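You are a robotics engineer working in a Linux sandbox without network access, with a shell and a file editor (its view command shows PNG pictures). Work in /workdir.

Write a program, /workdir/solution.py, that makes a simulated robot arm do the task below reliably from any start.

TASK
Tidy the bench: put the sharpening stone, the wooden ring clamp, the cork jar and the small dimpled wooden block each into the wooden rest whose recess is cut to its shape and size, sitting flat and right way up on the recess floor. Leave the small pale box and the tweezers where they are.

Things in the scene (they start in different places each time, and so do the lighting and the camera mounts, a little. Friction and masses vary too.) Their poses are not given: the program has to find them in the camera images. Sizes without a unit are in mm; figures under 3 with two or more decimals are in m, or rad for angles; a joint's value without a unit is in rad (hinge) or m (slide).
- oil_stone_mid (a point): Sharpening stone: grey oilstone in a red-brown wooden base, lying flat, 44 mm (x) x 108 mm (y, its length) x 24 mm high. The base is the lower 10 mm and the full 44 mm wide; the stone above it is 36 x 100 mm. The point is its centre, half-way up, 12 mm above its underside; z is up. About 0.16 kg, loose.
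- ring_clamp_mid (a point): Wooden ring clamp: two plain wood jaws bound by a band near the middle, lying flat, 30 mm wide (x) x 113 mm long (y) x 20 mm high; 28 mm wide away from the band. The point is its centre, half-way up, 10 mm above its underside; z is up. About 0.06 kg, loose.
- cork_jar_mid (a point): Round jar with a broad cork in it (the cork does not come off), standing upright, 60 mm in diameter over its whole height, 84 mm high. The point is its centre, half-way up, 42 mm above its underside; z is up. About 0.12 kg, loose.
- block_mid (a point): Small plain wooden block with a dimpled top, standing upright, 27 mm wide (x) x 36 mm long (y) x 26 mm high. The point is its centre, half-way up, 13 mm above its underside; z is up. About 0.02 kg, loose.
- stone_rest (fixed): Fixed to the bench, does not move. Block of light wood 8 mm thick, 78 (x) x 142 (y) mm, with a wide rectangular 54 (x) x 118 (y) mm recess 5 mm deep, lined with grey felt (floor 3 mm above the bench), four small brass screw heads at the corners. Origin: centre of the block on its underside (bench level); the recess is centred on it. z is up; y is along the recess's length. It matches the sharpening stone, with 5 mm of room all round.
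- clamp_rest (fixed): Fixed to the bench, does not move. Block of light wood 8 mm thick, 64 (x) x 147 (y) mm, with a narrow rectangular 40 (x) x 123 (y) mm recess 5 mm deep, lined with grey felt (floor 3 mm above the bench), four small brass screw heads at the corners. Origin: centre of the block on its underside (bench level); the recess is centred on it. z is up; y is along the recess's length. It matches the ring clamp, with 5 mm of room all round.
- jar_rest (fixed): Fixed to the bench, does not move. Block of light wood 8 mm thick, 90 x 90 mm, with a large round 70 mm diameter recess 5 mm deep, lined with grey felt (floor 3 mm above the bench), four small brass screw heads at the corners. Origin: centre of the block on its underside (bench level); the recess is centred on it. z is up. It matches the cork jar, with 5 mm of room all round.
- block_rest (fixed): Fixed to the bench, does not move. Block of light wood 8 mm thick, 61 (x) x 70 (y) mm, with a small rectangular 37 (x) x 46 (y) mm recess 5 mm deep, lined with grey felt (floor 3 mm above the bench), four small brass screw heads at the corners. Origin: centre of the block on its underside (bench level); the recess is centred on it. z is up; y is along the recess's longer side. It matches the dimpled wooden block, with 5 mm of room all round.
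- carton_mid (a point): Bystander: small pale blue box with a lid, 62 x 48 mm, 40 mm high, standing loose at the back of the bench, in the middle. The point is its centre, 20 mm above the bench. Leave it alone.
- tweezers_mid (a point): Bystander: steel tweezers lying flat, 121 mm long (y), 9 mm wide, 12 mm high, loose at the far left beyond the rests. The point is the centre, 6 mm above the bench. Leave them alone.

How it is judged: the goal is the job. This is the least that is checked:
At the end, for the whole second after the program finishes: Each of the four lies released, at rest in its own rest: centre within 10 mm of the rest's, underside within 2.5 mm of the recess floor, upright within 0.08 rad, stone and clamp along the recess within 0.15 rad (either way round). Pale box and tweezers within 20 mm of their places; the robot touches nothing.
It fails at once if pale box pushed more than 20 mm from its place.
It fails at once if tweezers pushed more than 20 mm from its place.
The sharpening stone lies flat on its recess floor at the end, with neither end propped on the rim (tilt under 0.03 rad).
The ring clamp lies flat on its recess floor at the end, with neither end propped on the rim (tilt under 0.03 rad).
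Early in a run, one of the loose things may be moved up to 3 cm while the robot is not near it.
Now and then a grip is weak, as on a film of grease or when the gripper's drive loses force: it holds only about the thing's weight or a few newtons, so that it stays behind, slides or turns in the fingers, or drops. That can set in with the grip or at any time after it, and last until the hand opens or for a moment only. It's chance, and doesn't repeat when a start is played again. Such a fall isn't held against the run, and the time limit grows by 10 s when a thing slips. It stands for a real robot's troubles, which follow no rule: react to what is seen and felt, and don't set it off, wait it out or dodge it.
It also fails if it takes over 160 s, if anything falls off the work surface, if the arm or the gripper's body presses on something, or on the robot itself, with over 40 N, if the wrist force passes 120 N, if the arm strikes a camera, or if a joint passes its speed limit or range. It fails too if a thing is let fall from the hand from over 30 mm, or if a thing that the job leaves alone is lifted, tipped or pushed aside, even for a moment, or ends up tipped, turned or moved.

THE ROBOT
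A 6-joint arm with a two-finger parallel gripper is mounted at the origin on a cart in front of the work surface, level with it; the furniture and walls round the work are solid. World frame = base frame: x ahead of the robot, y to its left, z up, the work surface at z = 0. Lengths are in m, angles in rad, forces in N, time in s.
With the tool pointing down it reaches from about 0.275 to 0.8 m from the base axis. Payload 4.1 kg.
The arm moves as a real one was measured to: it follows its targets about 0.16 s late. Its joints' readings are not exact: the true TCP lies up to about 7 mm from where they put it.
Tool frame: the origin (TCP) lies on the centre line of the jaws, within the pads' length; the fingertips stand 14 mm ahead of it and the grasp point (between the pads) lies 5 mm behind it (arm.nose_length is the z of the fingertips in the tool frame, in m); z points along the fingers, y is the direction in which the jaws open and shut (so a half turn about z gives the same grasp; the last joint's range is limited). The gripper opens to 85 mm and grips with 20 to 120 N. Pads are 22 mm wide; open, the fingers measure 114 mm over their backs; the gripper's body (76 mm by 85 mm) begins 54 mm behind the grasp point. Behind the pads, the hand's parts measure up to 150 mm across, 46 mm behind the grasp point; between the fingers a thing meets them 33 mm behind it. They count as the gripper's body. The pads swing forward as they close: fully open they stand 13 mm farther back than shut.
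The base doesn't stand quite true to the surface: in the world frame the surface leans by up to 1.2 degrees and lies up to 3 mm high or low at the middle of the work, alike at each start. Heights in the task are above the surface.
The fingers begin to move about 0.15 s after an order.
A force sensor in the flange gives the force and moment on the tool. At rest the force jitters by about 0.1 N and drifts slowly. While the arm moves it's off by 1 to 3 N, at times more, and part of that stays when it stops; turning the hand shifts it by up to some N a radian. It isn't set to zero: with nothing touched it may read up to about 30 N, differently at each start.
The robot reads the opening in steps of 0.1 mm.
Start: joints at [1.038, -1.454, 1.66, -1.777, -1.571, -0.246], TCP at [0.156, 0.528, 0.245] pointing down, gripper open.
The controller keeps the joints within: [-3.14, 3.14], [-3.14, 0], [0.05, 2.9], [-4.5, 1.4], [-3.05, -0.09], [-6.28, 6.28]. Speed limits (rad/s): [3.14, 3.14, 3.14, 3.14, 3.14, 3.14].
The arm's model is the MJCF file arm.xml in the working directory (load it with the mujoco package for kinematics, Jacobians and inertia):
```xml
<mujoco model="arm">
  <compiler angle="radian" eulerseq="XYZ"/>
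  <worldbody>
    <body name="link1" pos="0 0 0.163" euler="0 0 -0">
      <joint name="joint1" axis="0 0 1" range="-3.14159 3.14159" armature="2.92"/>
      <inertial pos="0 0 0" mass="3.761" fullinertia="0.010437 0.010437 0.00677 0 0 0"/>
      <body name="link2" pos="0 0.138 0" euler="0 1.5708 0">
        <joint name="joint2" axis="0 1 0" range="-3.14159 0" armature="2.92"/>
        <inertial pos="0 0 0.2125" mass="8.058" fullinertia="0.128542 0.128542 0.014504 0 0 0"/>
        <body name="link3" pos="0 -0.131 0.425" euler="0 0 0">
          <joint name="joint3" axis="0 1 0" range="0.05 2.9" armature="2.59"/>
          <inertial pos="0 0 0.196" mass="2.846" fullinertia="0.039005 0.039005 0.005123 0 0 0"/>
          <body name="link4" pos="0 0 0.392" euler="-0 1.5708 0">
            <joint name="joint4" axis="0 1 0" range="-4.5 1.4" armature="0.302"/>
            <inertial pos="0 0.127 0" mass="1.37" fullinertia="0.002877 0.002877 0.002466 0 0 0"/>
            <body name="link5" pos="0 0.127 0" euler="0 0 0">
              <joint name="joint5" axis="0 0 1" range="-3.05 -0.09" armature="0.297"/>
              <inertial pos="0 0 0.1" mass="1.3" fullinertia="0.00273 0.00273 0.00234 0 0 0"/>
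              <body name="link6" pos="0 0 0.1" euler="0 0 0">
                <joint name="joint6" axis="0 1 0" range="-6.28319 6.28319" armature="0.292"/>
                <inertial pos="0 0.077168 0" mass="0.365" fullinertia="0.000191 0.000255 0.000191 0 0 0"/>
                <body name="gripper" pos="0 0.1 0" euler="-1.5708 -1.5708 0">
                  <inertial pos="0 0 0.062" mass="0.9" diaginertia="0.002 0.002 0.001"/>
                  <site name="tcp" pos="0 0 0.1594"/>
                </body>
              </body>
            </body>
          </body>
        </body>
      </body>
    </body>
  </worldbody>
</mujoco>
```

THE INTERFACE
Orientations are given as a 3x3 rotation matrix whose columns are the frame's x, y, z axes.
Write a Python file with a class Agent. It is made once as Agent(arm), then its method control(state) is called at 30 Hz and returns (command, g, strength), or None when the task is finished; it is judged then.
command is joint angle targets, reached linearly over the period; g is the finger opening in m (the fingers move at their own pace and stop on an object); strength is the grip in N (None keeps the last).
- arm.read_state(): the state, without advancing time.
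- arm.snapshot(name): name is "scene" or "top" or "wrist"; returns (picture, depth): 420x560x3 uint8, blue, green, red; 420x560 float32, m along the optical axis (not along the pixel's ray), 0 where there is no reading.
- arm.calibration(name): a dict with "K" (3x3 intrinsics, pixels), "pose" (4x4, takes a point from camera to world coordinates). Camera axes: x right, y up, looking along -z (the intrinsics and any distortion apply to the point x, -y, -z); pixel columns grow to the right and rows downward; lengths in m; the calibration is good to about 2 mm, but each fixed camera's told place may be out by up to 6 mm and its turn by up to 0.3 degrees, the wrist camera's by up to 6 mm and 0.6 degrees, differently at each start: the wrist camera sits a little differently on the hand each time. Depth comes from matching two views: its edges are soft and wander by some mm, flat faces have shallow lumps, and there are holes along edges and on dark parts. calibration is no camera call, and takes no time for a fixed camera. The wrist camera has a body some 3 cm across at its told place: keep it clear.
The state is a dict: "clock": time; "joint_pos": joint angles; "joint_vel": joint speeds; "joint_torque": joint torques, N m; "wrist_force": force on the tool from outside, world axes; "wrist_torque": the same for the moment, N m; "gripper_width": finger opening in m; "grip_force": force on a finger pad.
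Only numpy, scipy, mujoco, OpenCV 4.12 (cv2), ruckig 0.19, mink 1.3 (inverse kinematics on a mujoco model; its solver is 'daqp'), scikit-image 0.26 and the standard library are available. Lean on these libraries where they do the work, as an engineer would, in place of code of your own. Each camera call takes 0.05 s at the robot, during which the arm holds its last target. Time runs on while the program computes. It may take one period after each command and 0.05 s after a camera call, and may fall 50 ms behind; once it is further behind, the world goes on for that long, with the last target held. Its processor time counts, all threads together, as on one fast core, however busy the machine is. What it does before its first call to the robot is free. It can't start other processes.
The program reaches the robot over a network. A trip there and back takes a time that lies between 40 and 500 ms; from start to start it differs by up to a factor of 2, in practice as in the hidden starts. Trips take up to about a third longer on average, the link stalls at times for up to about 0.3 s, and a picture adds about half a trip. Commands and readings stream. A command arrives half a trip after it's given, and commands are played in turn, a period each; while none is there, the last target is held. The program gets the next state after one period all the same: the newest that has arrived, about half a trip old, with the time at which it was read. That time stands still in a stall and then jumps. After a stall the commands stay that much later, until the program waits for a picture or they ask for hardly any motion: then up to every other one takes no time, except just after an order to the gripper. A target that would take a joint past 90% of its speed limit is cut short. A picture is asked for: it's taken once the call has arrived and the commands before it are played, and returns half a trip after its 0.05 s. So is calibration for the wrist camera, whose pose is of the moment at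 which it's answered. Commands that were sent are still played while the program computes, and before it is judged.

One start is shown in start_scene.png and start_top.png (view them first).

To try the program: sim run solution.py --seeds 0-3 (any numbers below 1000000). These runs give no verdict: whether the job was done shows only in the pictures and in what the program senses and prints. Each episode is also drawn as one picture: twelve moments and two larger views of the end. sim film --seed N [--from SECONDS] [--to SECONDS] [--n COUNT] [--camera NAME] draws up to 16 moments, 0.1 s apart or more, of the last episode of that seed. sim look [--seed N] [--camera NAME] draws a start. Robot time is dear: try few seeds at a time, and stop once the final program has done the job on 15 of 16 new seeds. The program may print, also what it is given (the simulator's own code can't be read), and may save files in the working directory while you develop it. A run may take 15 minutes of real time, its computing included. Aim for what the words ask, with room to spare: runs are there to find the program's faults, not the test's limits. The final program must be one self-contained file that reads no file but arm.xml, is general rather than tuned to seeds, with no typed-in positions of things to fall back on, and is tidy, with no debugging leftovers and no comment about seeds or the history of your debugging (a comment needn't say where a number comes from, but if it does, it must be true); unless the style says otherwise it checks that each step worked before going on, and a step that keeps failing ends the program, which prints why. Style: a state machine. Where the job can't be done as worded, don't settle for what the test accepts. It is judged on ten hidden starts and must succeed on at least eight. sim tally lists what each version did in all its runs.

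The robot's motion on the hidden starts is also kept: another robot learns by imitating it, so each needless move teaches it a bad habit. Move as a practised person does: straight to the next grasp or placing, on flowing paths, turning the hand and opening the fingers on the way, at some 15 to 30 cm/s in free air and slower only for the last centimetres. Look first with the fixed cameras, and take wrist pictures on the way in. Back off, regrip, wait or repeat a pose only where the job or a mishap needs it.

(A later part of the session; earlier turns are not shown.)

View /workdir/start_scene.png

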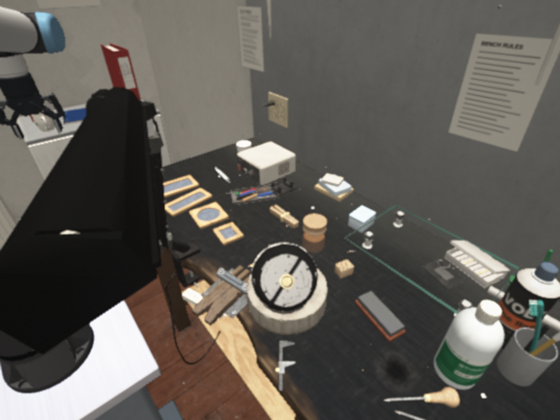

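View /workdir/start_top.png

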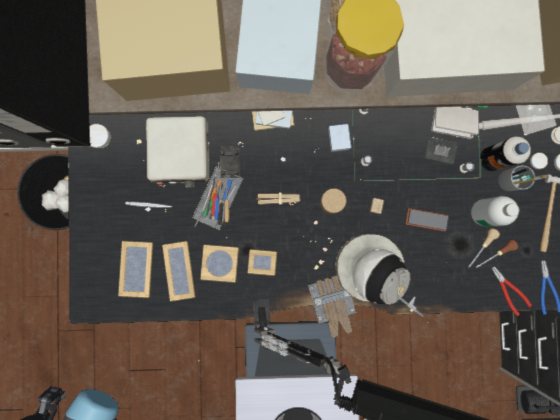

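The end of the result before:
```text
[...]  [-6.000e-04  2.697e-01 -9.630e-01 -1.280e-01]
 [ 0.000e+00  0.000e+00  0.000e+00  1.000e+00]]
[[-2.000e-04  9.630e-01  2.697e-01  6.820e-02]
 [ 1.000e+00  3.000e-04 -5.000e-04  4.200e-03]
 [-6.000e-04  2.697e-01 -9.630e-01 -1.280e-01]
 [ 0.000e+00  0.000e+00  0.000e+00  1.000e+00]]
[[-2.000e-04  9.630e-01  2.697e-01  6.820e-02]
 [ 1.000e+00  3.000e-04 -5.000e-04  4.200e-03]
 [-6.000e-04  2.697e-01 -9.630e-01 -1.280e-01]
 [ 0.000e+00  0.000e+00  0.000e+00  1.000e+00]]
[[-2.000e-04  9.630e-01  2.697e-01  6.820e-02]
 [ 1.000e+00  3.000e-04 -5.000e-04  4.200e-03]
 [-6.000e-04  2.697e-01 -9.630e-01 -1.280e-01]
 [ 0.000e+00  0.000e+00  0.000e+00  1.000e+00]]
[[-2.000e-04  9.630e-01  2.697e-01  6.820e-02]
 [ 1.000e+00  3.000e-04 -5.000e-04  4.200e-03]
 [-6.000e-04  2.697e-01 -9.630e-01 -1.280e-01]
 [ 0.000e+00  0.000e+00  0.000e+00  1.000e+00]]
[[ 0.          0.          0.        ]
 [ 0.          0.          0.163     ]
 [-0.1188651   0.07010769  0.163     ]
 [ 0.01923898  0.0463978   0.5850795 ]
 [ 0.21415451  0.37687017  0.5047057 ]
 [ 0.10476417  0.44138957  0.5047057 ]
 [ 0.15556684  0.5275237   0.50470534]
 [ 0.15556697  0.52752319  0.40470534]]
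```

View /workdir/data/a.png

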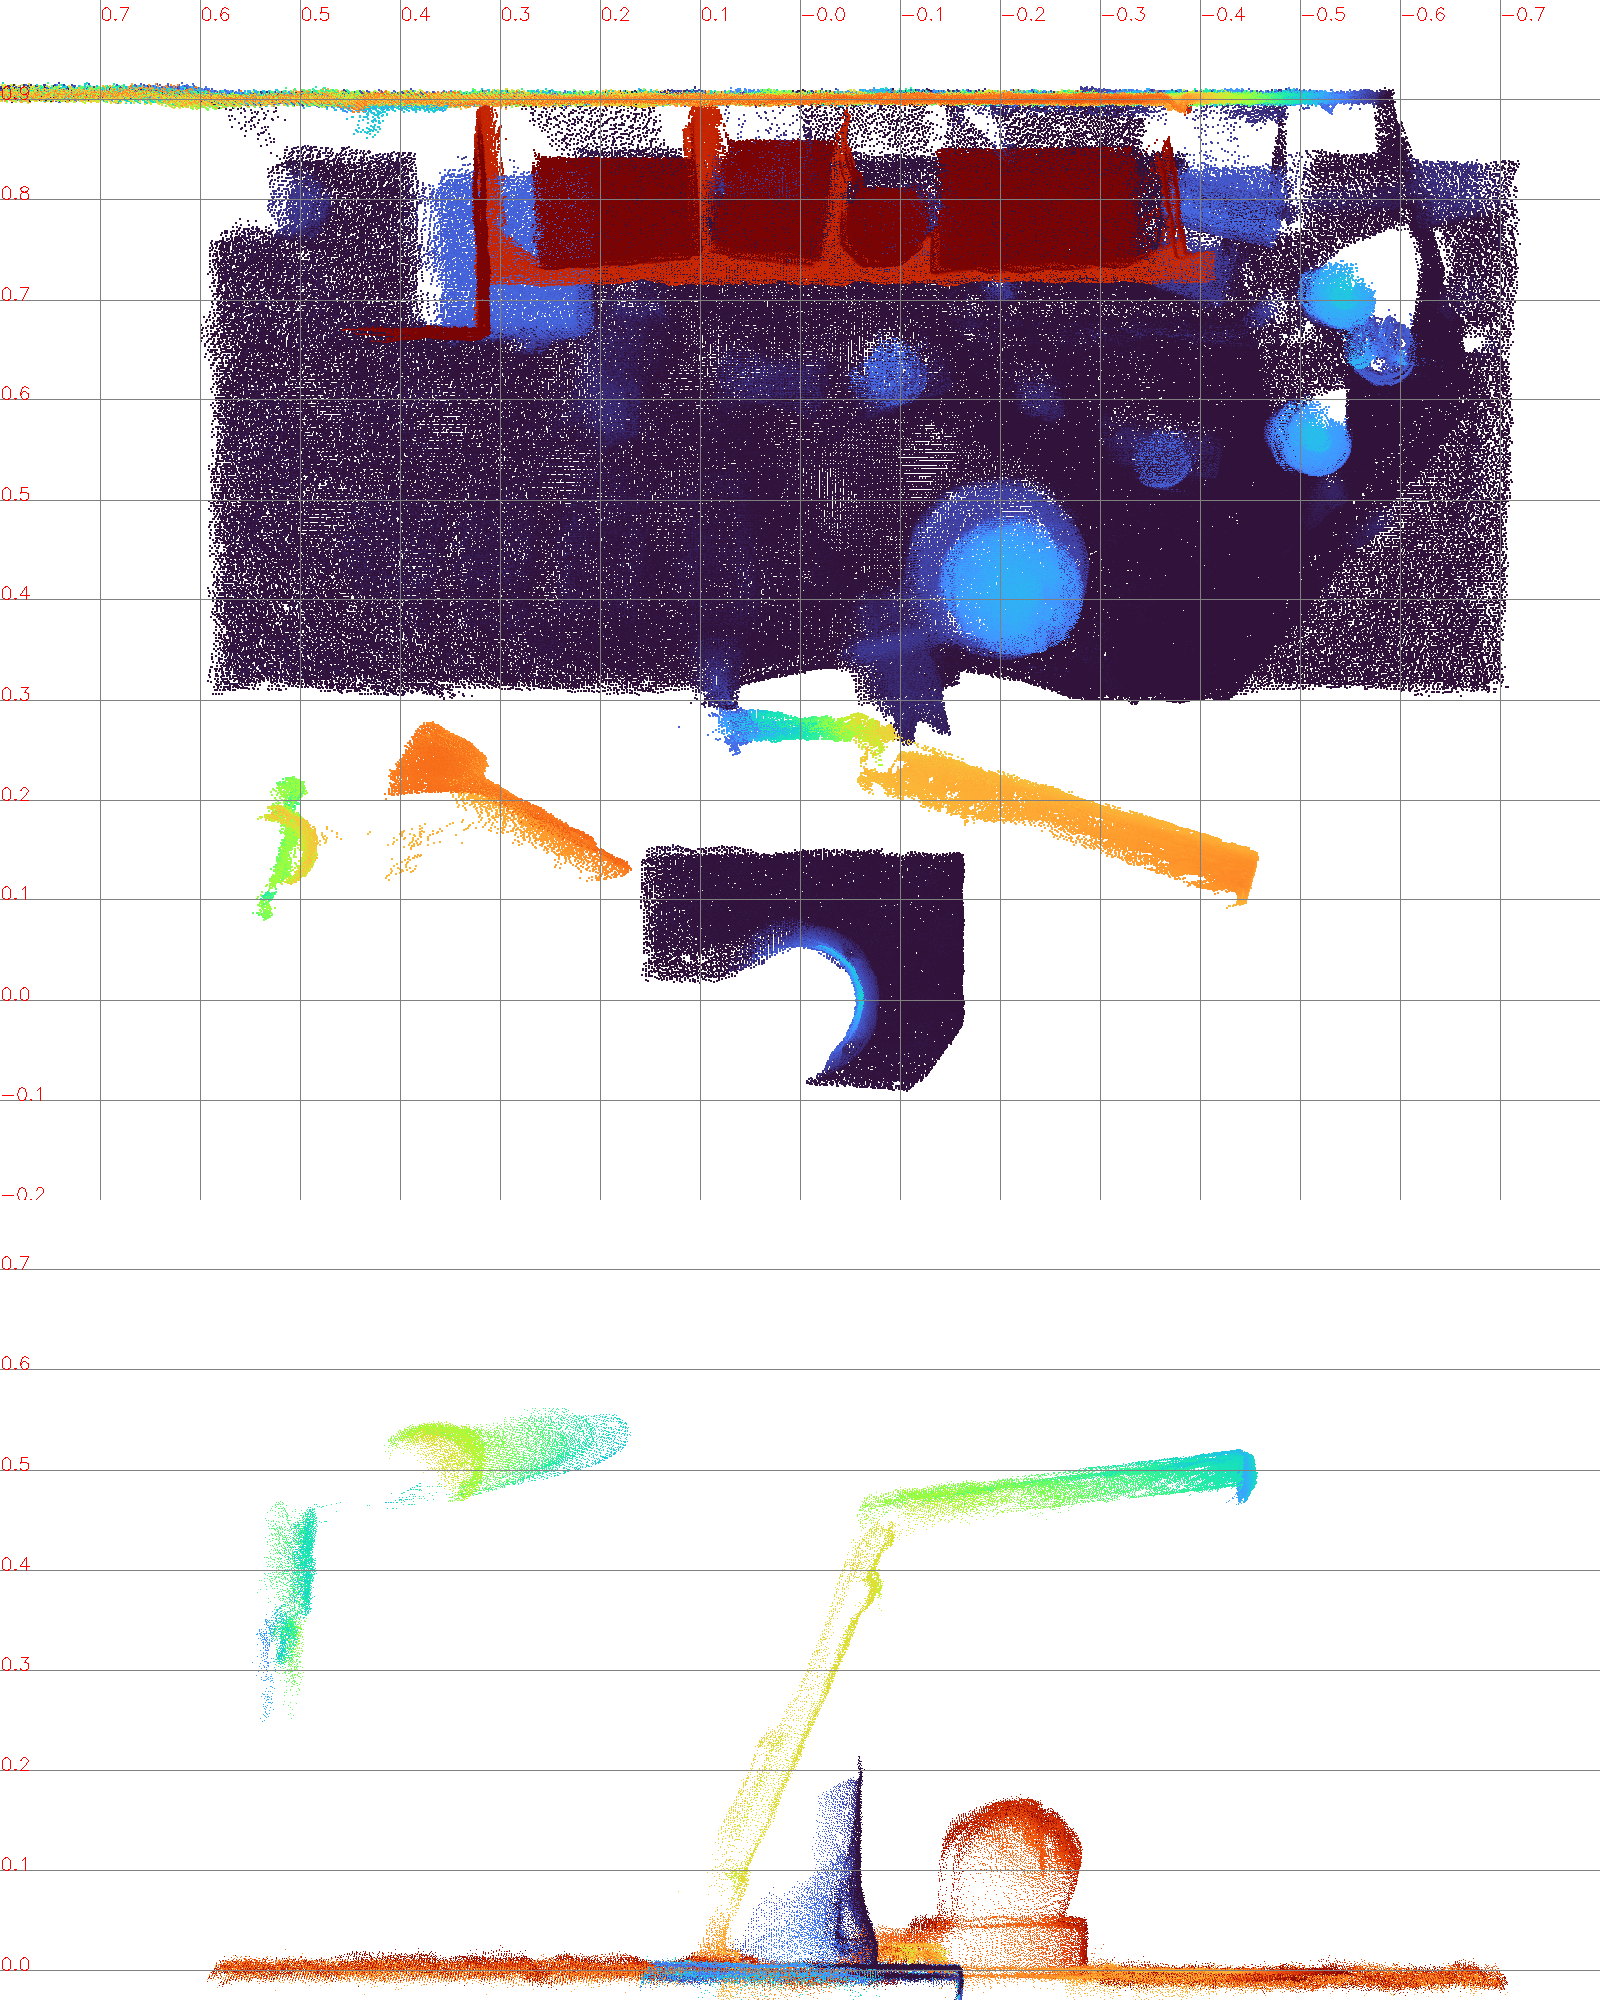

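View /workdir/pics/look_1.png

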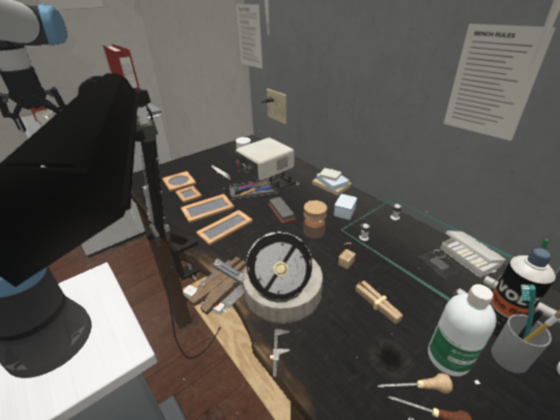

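```bash
cd /workdir; cat > dev/v3.py <<'E'
import pickle,glob,cv2,numpy as np,mujoco
from scipy.optimize import least_squares
from scipy.spatial import cKDTree
fs=sorted(glob.glob('data/cap_*.pkl'))
D=[pickle.load(open(f,'rb')) for f in fs]
def cloud(c):
    (im,z),cal=c;K=cal['K'];T=cal['pose']
    v,u=np.mgrid[:420,:560]
    P=np.stack([(u-K[0,2])/K[0,0]*z,-(v-K[1,2])/K[1,1]*z,-z],-1)@T[:3,:3].T+T[:3,3]
    ok=(z>0)&(cv2.dilate(z,np.ones((3,3)))-cv2.erode(z,np.ones((3,3)))<.05)
    return P[ok]
P=np.vstack([cloud(D[0][c]) for c in ['top','scene']])
L=P[(P[:,0]<.3)&(P[:,0]>.09)&(P[:,1]<.1)&(P[:,2]>.1)];tr=cKDTree(L)
M=mujoco.MjModel.from_xml_path('arm.xml');d=mujoco.MjData(M)
def fk(q): d.qpos[:]=q;mujoco.mj_kinematics(M,d);return d.site_xpos[0].copy(),d.site_xmat[0].reshape(3,3).copy()
q=D[0]['st']['joint_pos']
for p in [(.45,.4,.02),(.44,.1,.02),(.44,.1,.12),(.62,.04,.02),(.62,-.08,.02),(.62,-.08,.12),(.6,-.23,.02),(.54,-.36,.02),(.54,-.36,.15)]:
    q=least_squares(lambda q:np.r_[fk(q)[0]-p,(fk(q)[1]-[[0,1,0],[1,0,0],[0,0,-1]]).ravel()],q).x;fk(q)
    t=np.linspace(0,1,30)[:,None]
    up=d.xpos[2]+t*(d.xmat[2].reshape(3,3)@[0,0,.425]);fo=d.xpos[3]+t*(d.xpos[4]-d.xpos[3])
    print(p,q.round(2),'axis-to-lamp: upper %.3f fore %.3f'%(tr.query(up)[0].min(),tr.query(fo)[0].min()))
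ims=[cv2.resize(np.clip((k['wrist'][0][0][260:380,60:500]/255.)**.6*255,0,255).astype('u1'),None,fx=4,fy=4,interpolation=cv2.INTER_CUBIC) for k in D[:4]]
cv2.imwrite('data/a.png',np.vstack(ims))
cv2.imwrite('data/b.png',np.vstack([cv2.resize(k['top'][0][0][165:305,110:480],None,fx=5,fy=5,interpolation=cv2.INTER_CUBIC) for k in D[:2]]))
E
python dev/v3.py
```

View /workdir/data/a.png

View /workdir/data/b.png

```text
(0.45, 0.4, 0.02) [ 0.5  -1.09  1.82 -2.3  -1.57 -1.07] axis-to-lamp: upper 0.302 fore 0.192
(0.44, 0.1, 0.02) [-0.08 -1.38  2.26 -2.45 -1.57 -1.65] axis-to-lamp: upper 0.253 fore 0.016
(0.44, 0.1, 0.12) [-0.08 -1.57  2.13 -2.13 -1.57 -1.65] axis-to-lamp: upper 0.261 fore 0.039
(0.62, 0.04, 0.02) [-0.15 -1.06  1.76 -2.28 -1.57 -1.72] axis-to-lamp: upper 0.180 fore 0.047
(0.62, -0.08, 0.02) [-0.34 -1.05  1.75 -2.27 -1.57 -1.92] axis-to-lamp: upper 0.138 fore 0.024
(0.62, -0.08, 0.12) [-0.34 -1.18  1.65 -2.04 -1.57 -1.92] axis-to-lamp: upper 0.164 fore 0.039
(0.6, -0.23, 0.02) [-0.58 -1.02  1.7  -2.25 -1.57 -2.15] axis-to-lamp: upper 0.080 fore 0.007
(0.54, -0.36, 0.02) [-0.8  -1.01  1.67 -2.24 -1.57 -2.37] axis-to-lamp: upper 0.028 fore 0.003
(0.54, -0.36, 0.15) [-0.8  -1.16  1.53 -1.94 -1.57 -2.37] axis-to-lamp: upper 0.074 fore 0.012
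```

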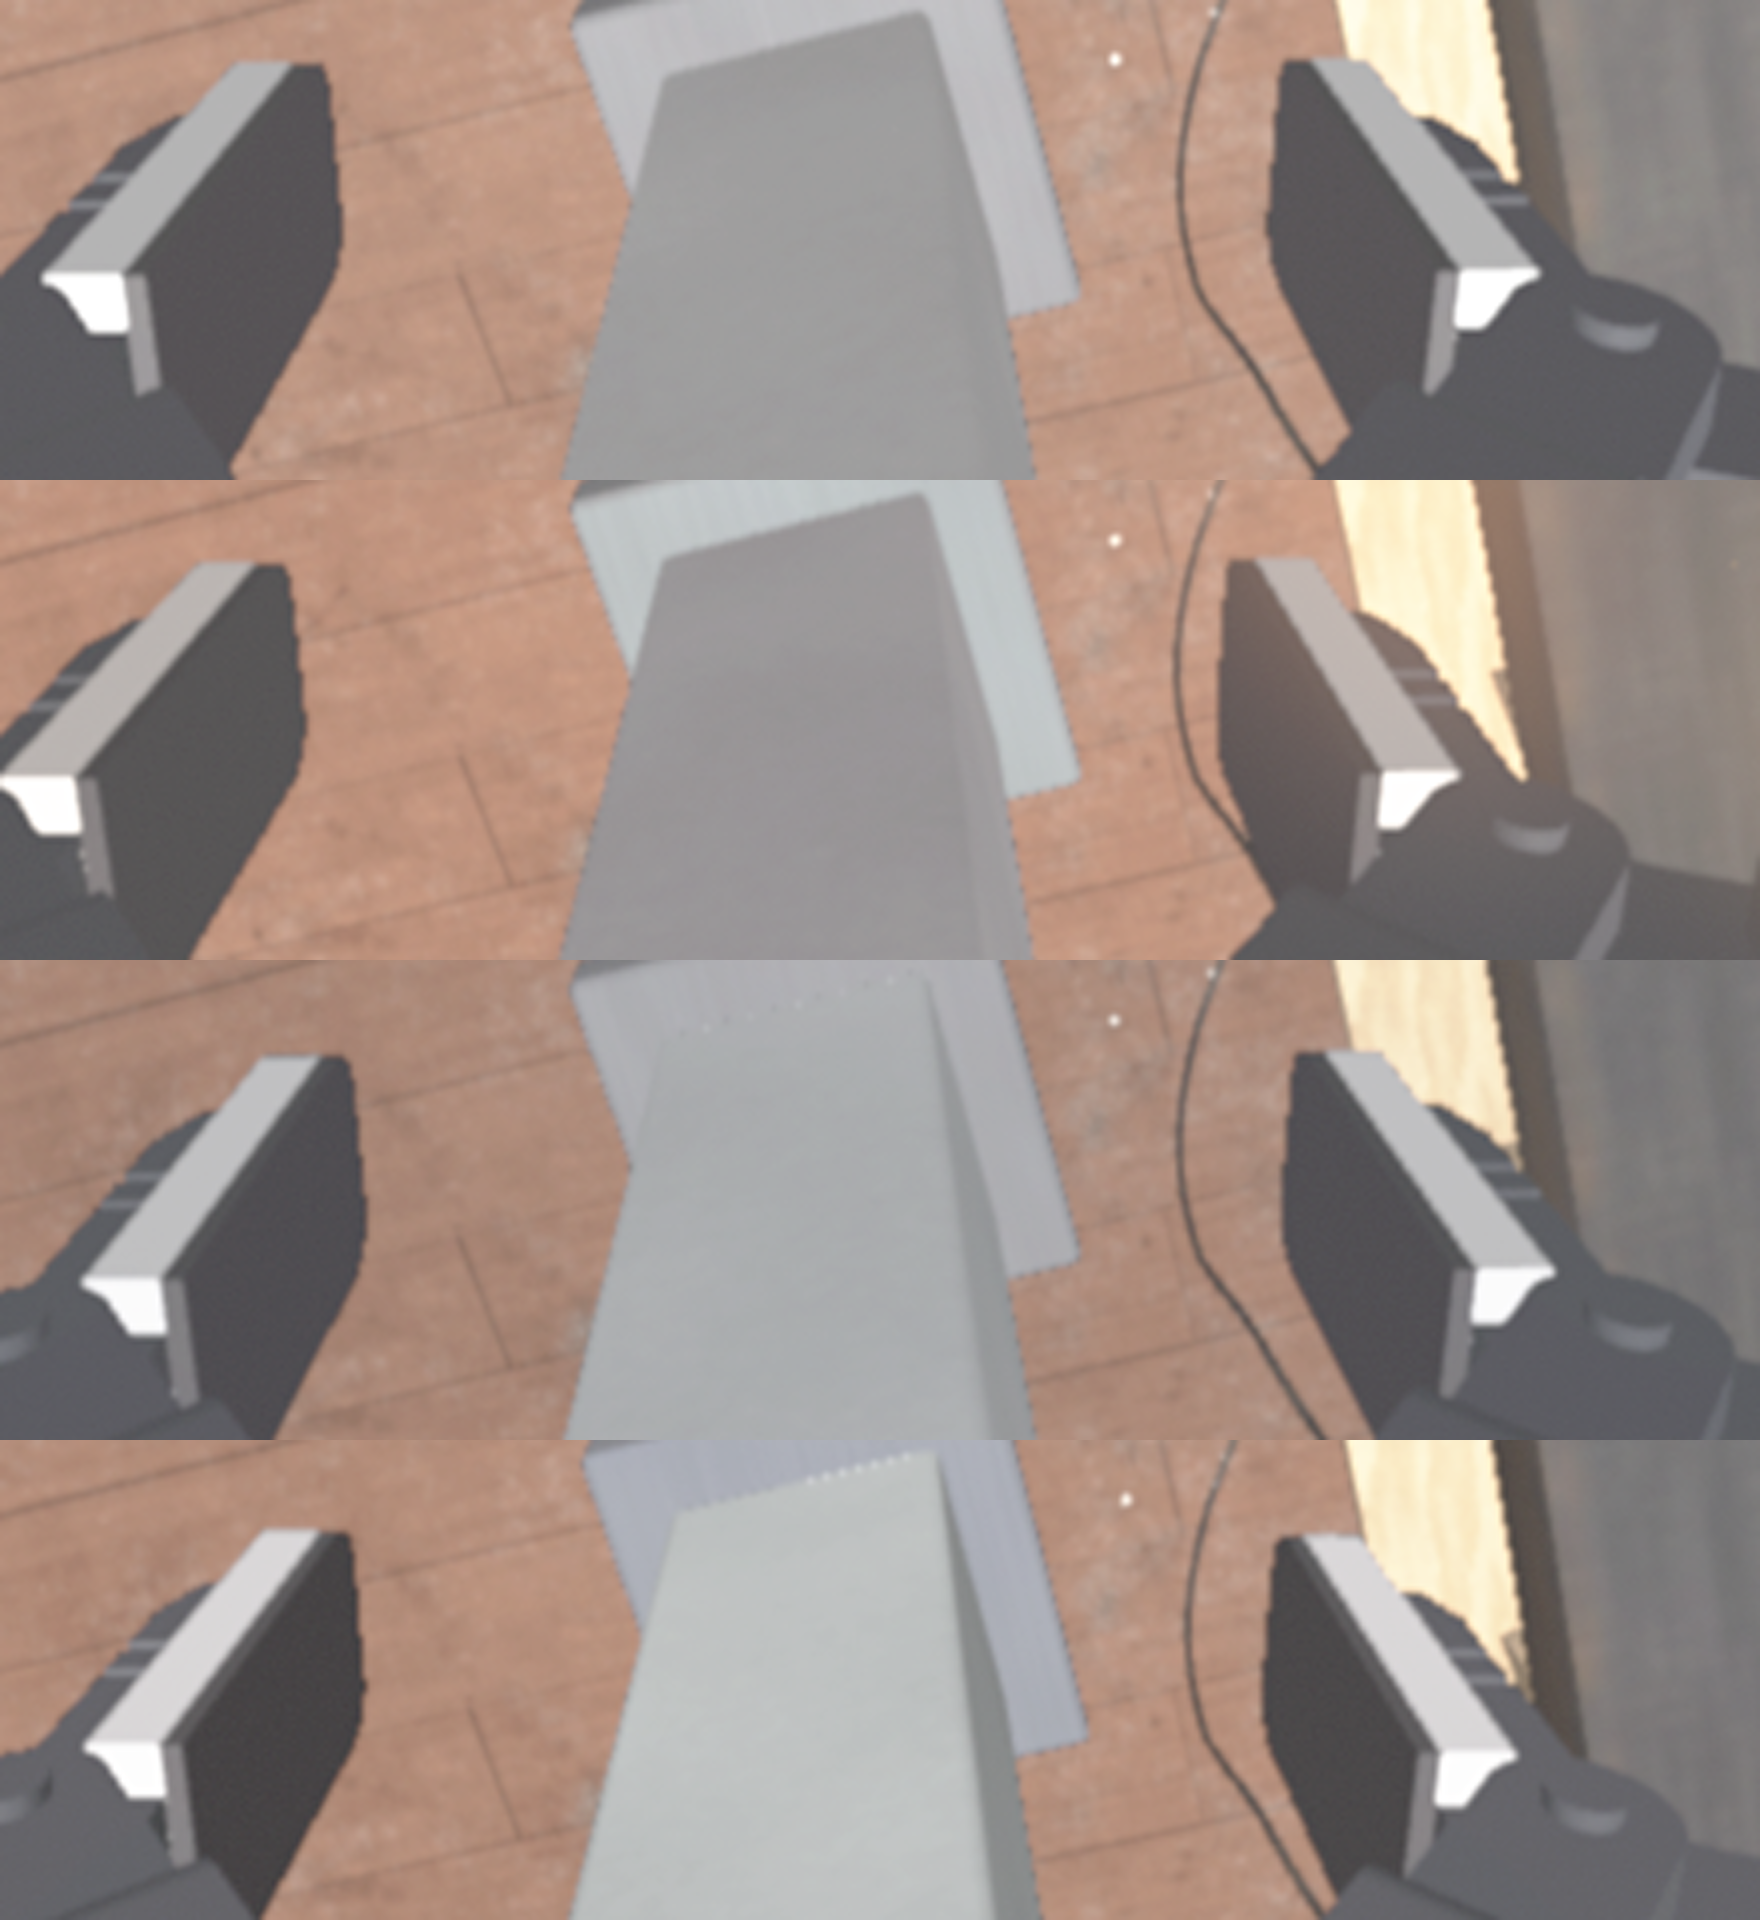

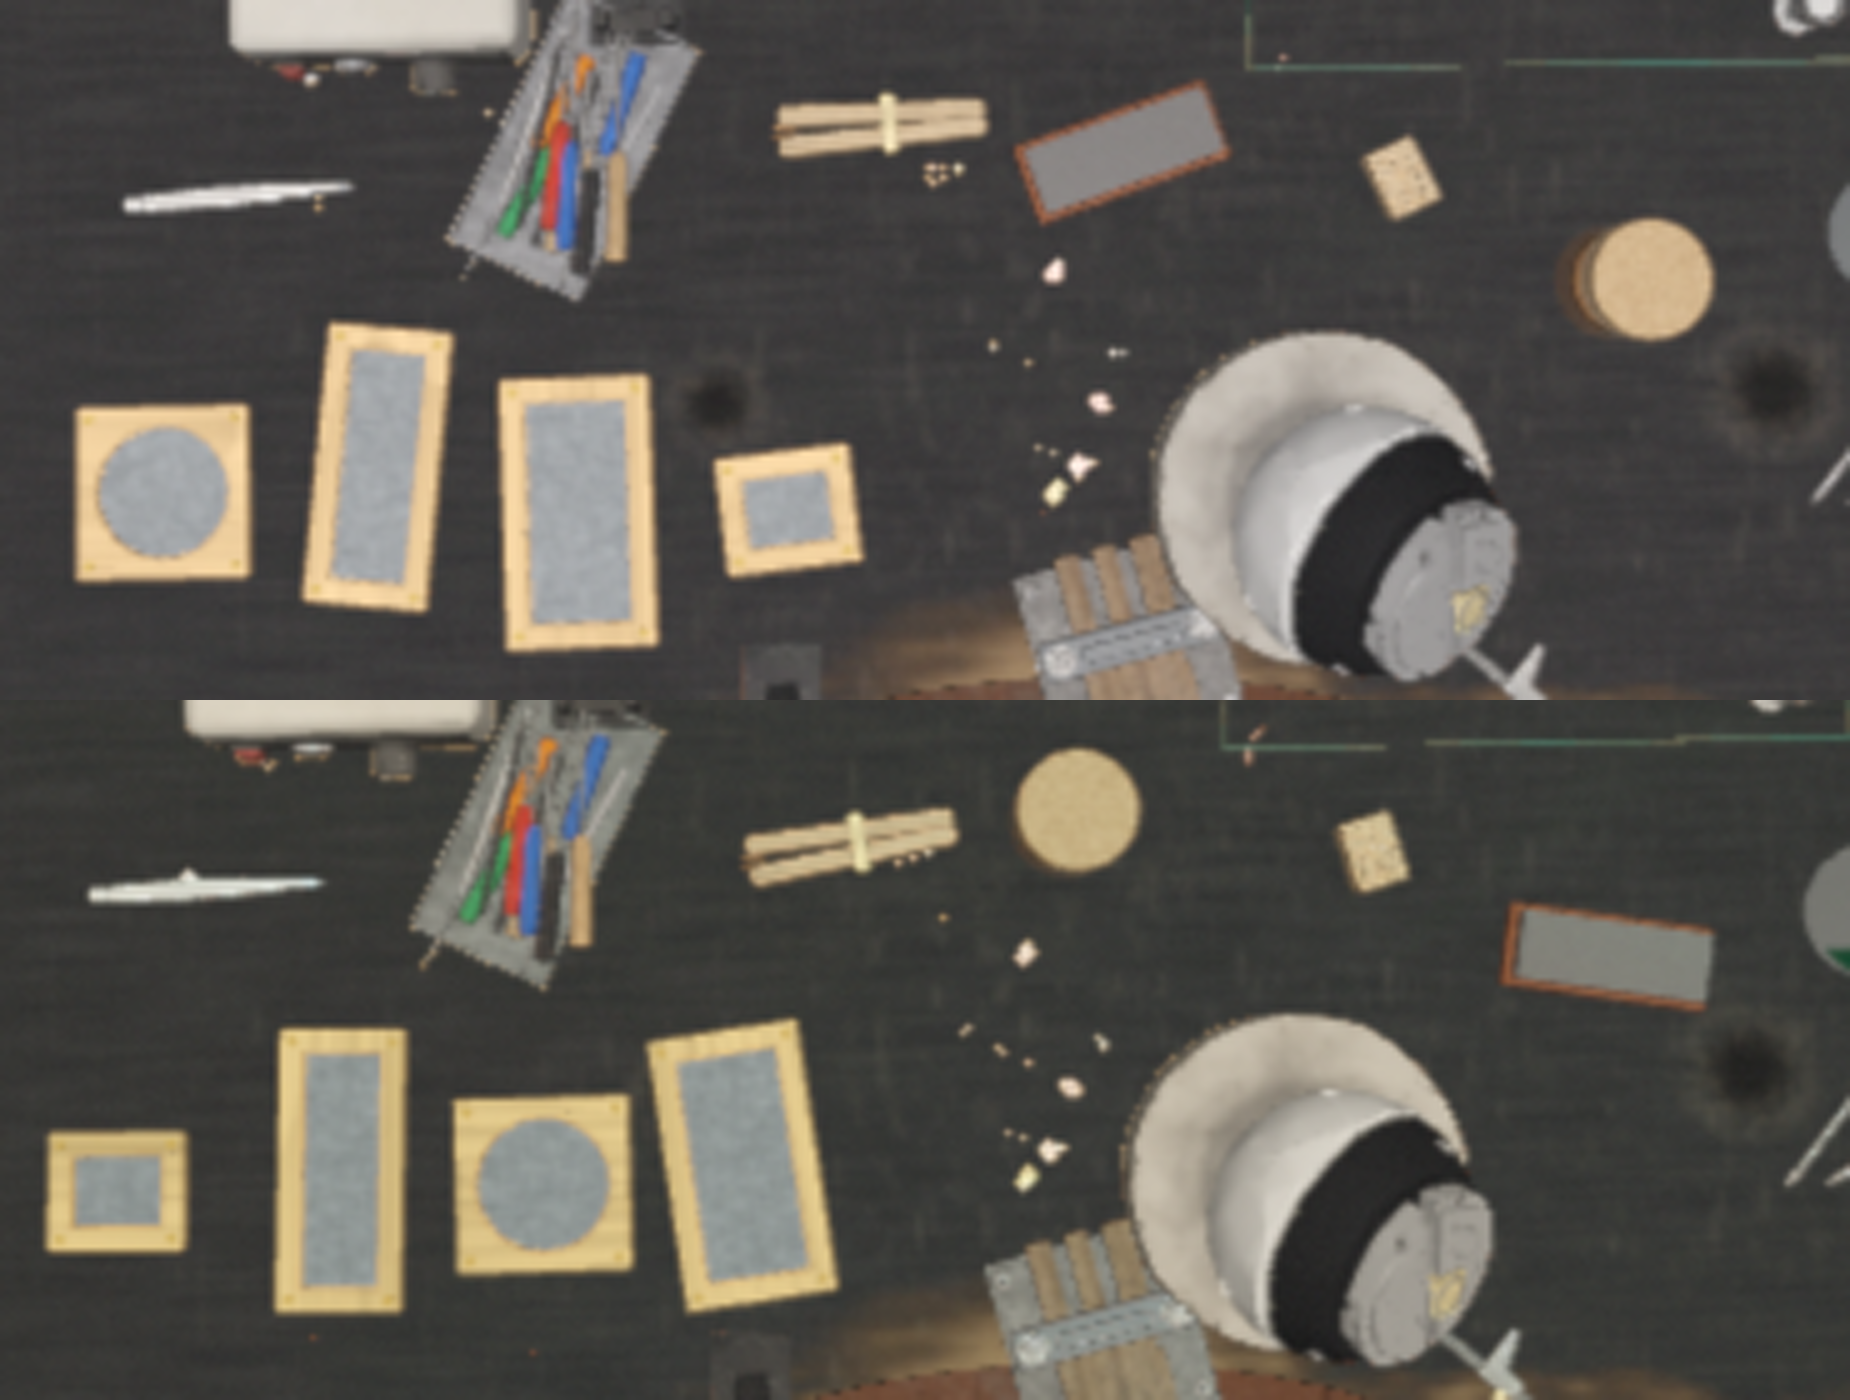

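```bash
cd /workdir; cat > dev/base.py <<'E'
import math
from dataclasses import dataclass
import cv2, numpy as np, mink, mujoco
cv2.setNumThreads(1)
def ramp(v,a,b): return np.clip((v-a)/(b-a),0,1)
class View:
    def __init__(s,pic,depth,K,pose):
        s.pic,s.depth,s.K,s.pose=pic,depth,K,pose
        v,u=np.ogrid[:420,:560]
        s.local=np.stack([(u-K[0,2])/K[0,0]*depth,(K[1,2]-v)/K[1,1]*depth,-depth],-1).astype('f4')
    def points(s): return cv2.transform(s.local,s.pose[:3])
    def project(s,P):
        c=(P-s.pose[:3,3])@s.pose[:3,:3]
        return np.stack([s.K[0,2]-s.K[0,0]*c[...,0]/c[...,2],s.K[1,2]+s.K[1,1]*c[...,1]/c[...,2]],-1).astype('f4')
def plane(P):
    k=abs(P[:,2])<.025
    for tol in (.012,.007,.005,.005):
        c=np.linalg.lstsq(np.c_[P[k,:2],np.ones(k.sum())],P[k,2],rcond=None)[0]
        k=abs(P[:,:2]@c[:2]+c[2]-P[:,2])<tol
    return c
E
cat > dev/t1.py <<'E'
import pickle,glob,sys; sys.path.insert(0,'dev')
from base import *
D=[pickle.load(open(f,'rb')) for f in sorted(glob.glob('data/cap_*.pkl'))]
rows=[]
for d in D:
    (im,z),cal=d['top'];V=View(im,z,cal['K'],cal['pose']);P=V.points()
    Q=P[::3,::3][z[::3,::3]>0];c=plane(Q[Q[:,0]>.32]);print(cal['pose'][:3,3].round(3),np.degrees(c[:2]).round(2),(c@[.55,0,1]*1e3).round(1))
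    h=P[...,2]-P[...,:2]@c[:2]-c[2]
    f=im.astype('f4');b=np.median(f[abs(h)<.004],axis=0);print(b)
    f=f/b;br=f.mean(-1);ch=(f[...,2]-f[...,0])/(f[...,2]+f[...,0]+.01);rd=(f[...,2]-f[...,1])/(f[...,2]+f[...,1]+.01)
    t=lambda a,lo,hi:cv2.applyColorMap((ramp(a,lo,hi)*255).astype('u1'),cv2.COLORMAP_TURBO)[160:310,110:490]
    rows.append(np.hstack([t(br,0,4),t(ch,-.1,.4),t(h,0,.03)]))
cv2.imwrite('data/a.png',cv2.resize(np.vstack(rows),None,fx=1.7,fy=1.7))
E
python dev/t1.py
```

View /workdir/data/a.png

```text
[0.523 0.011 1.498] [0.11 0.21] -5.1
[61. 61. 63.]
[0.522 0.019 1.474] [0.12 0.59] -4.8
[55. 58. 58.]
[0.522 0.03  1.479] [0.07 0.43] 1.4
[61. 62. 63.]
[0.508 0.012 1.503] [0.28 0.53] 0.1
[58. 58. 58.]
[0.524 0.019 1.47 ] [0.1  0.51] -4.1
[57. 55. 54.]
[0.497 0.018 1.502] [0.12 0.41] -1.5
[59. 55. 54.]
```

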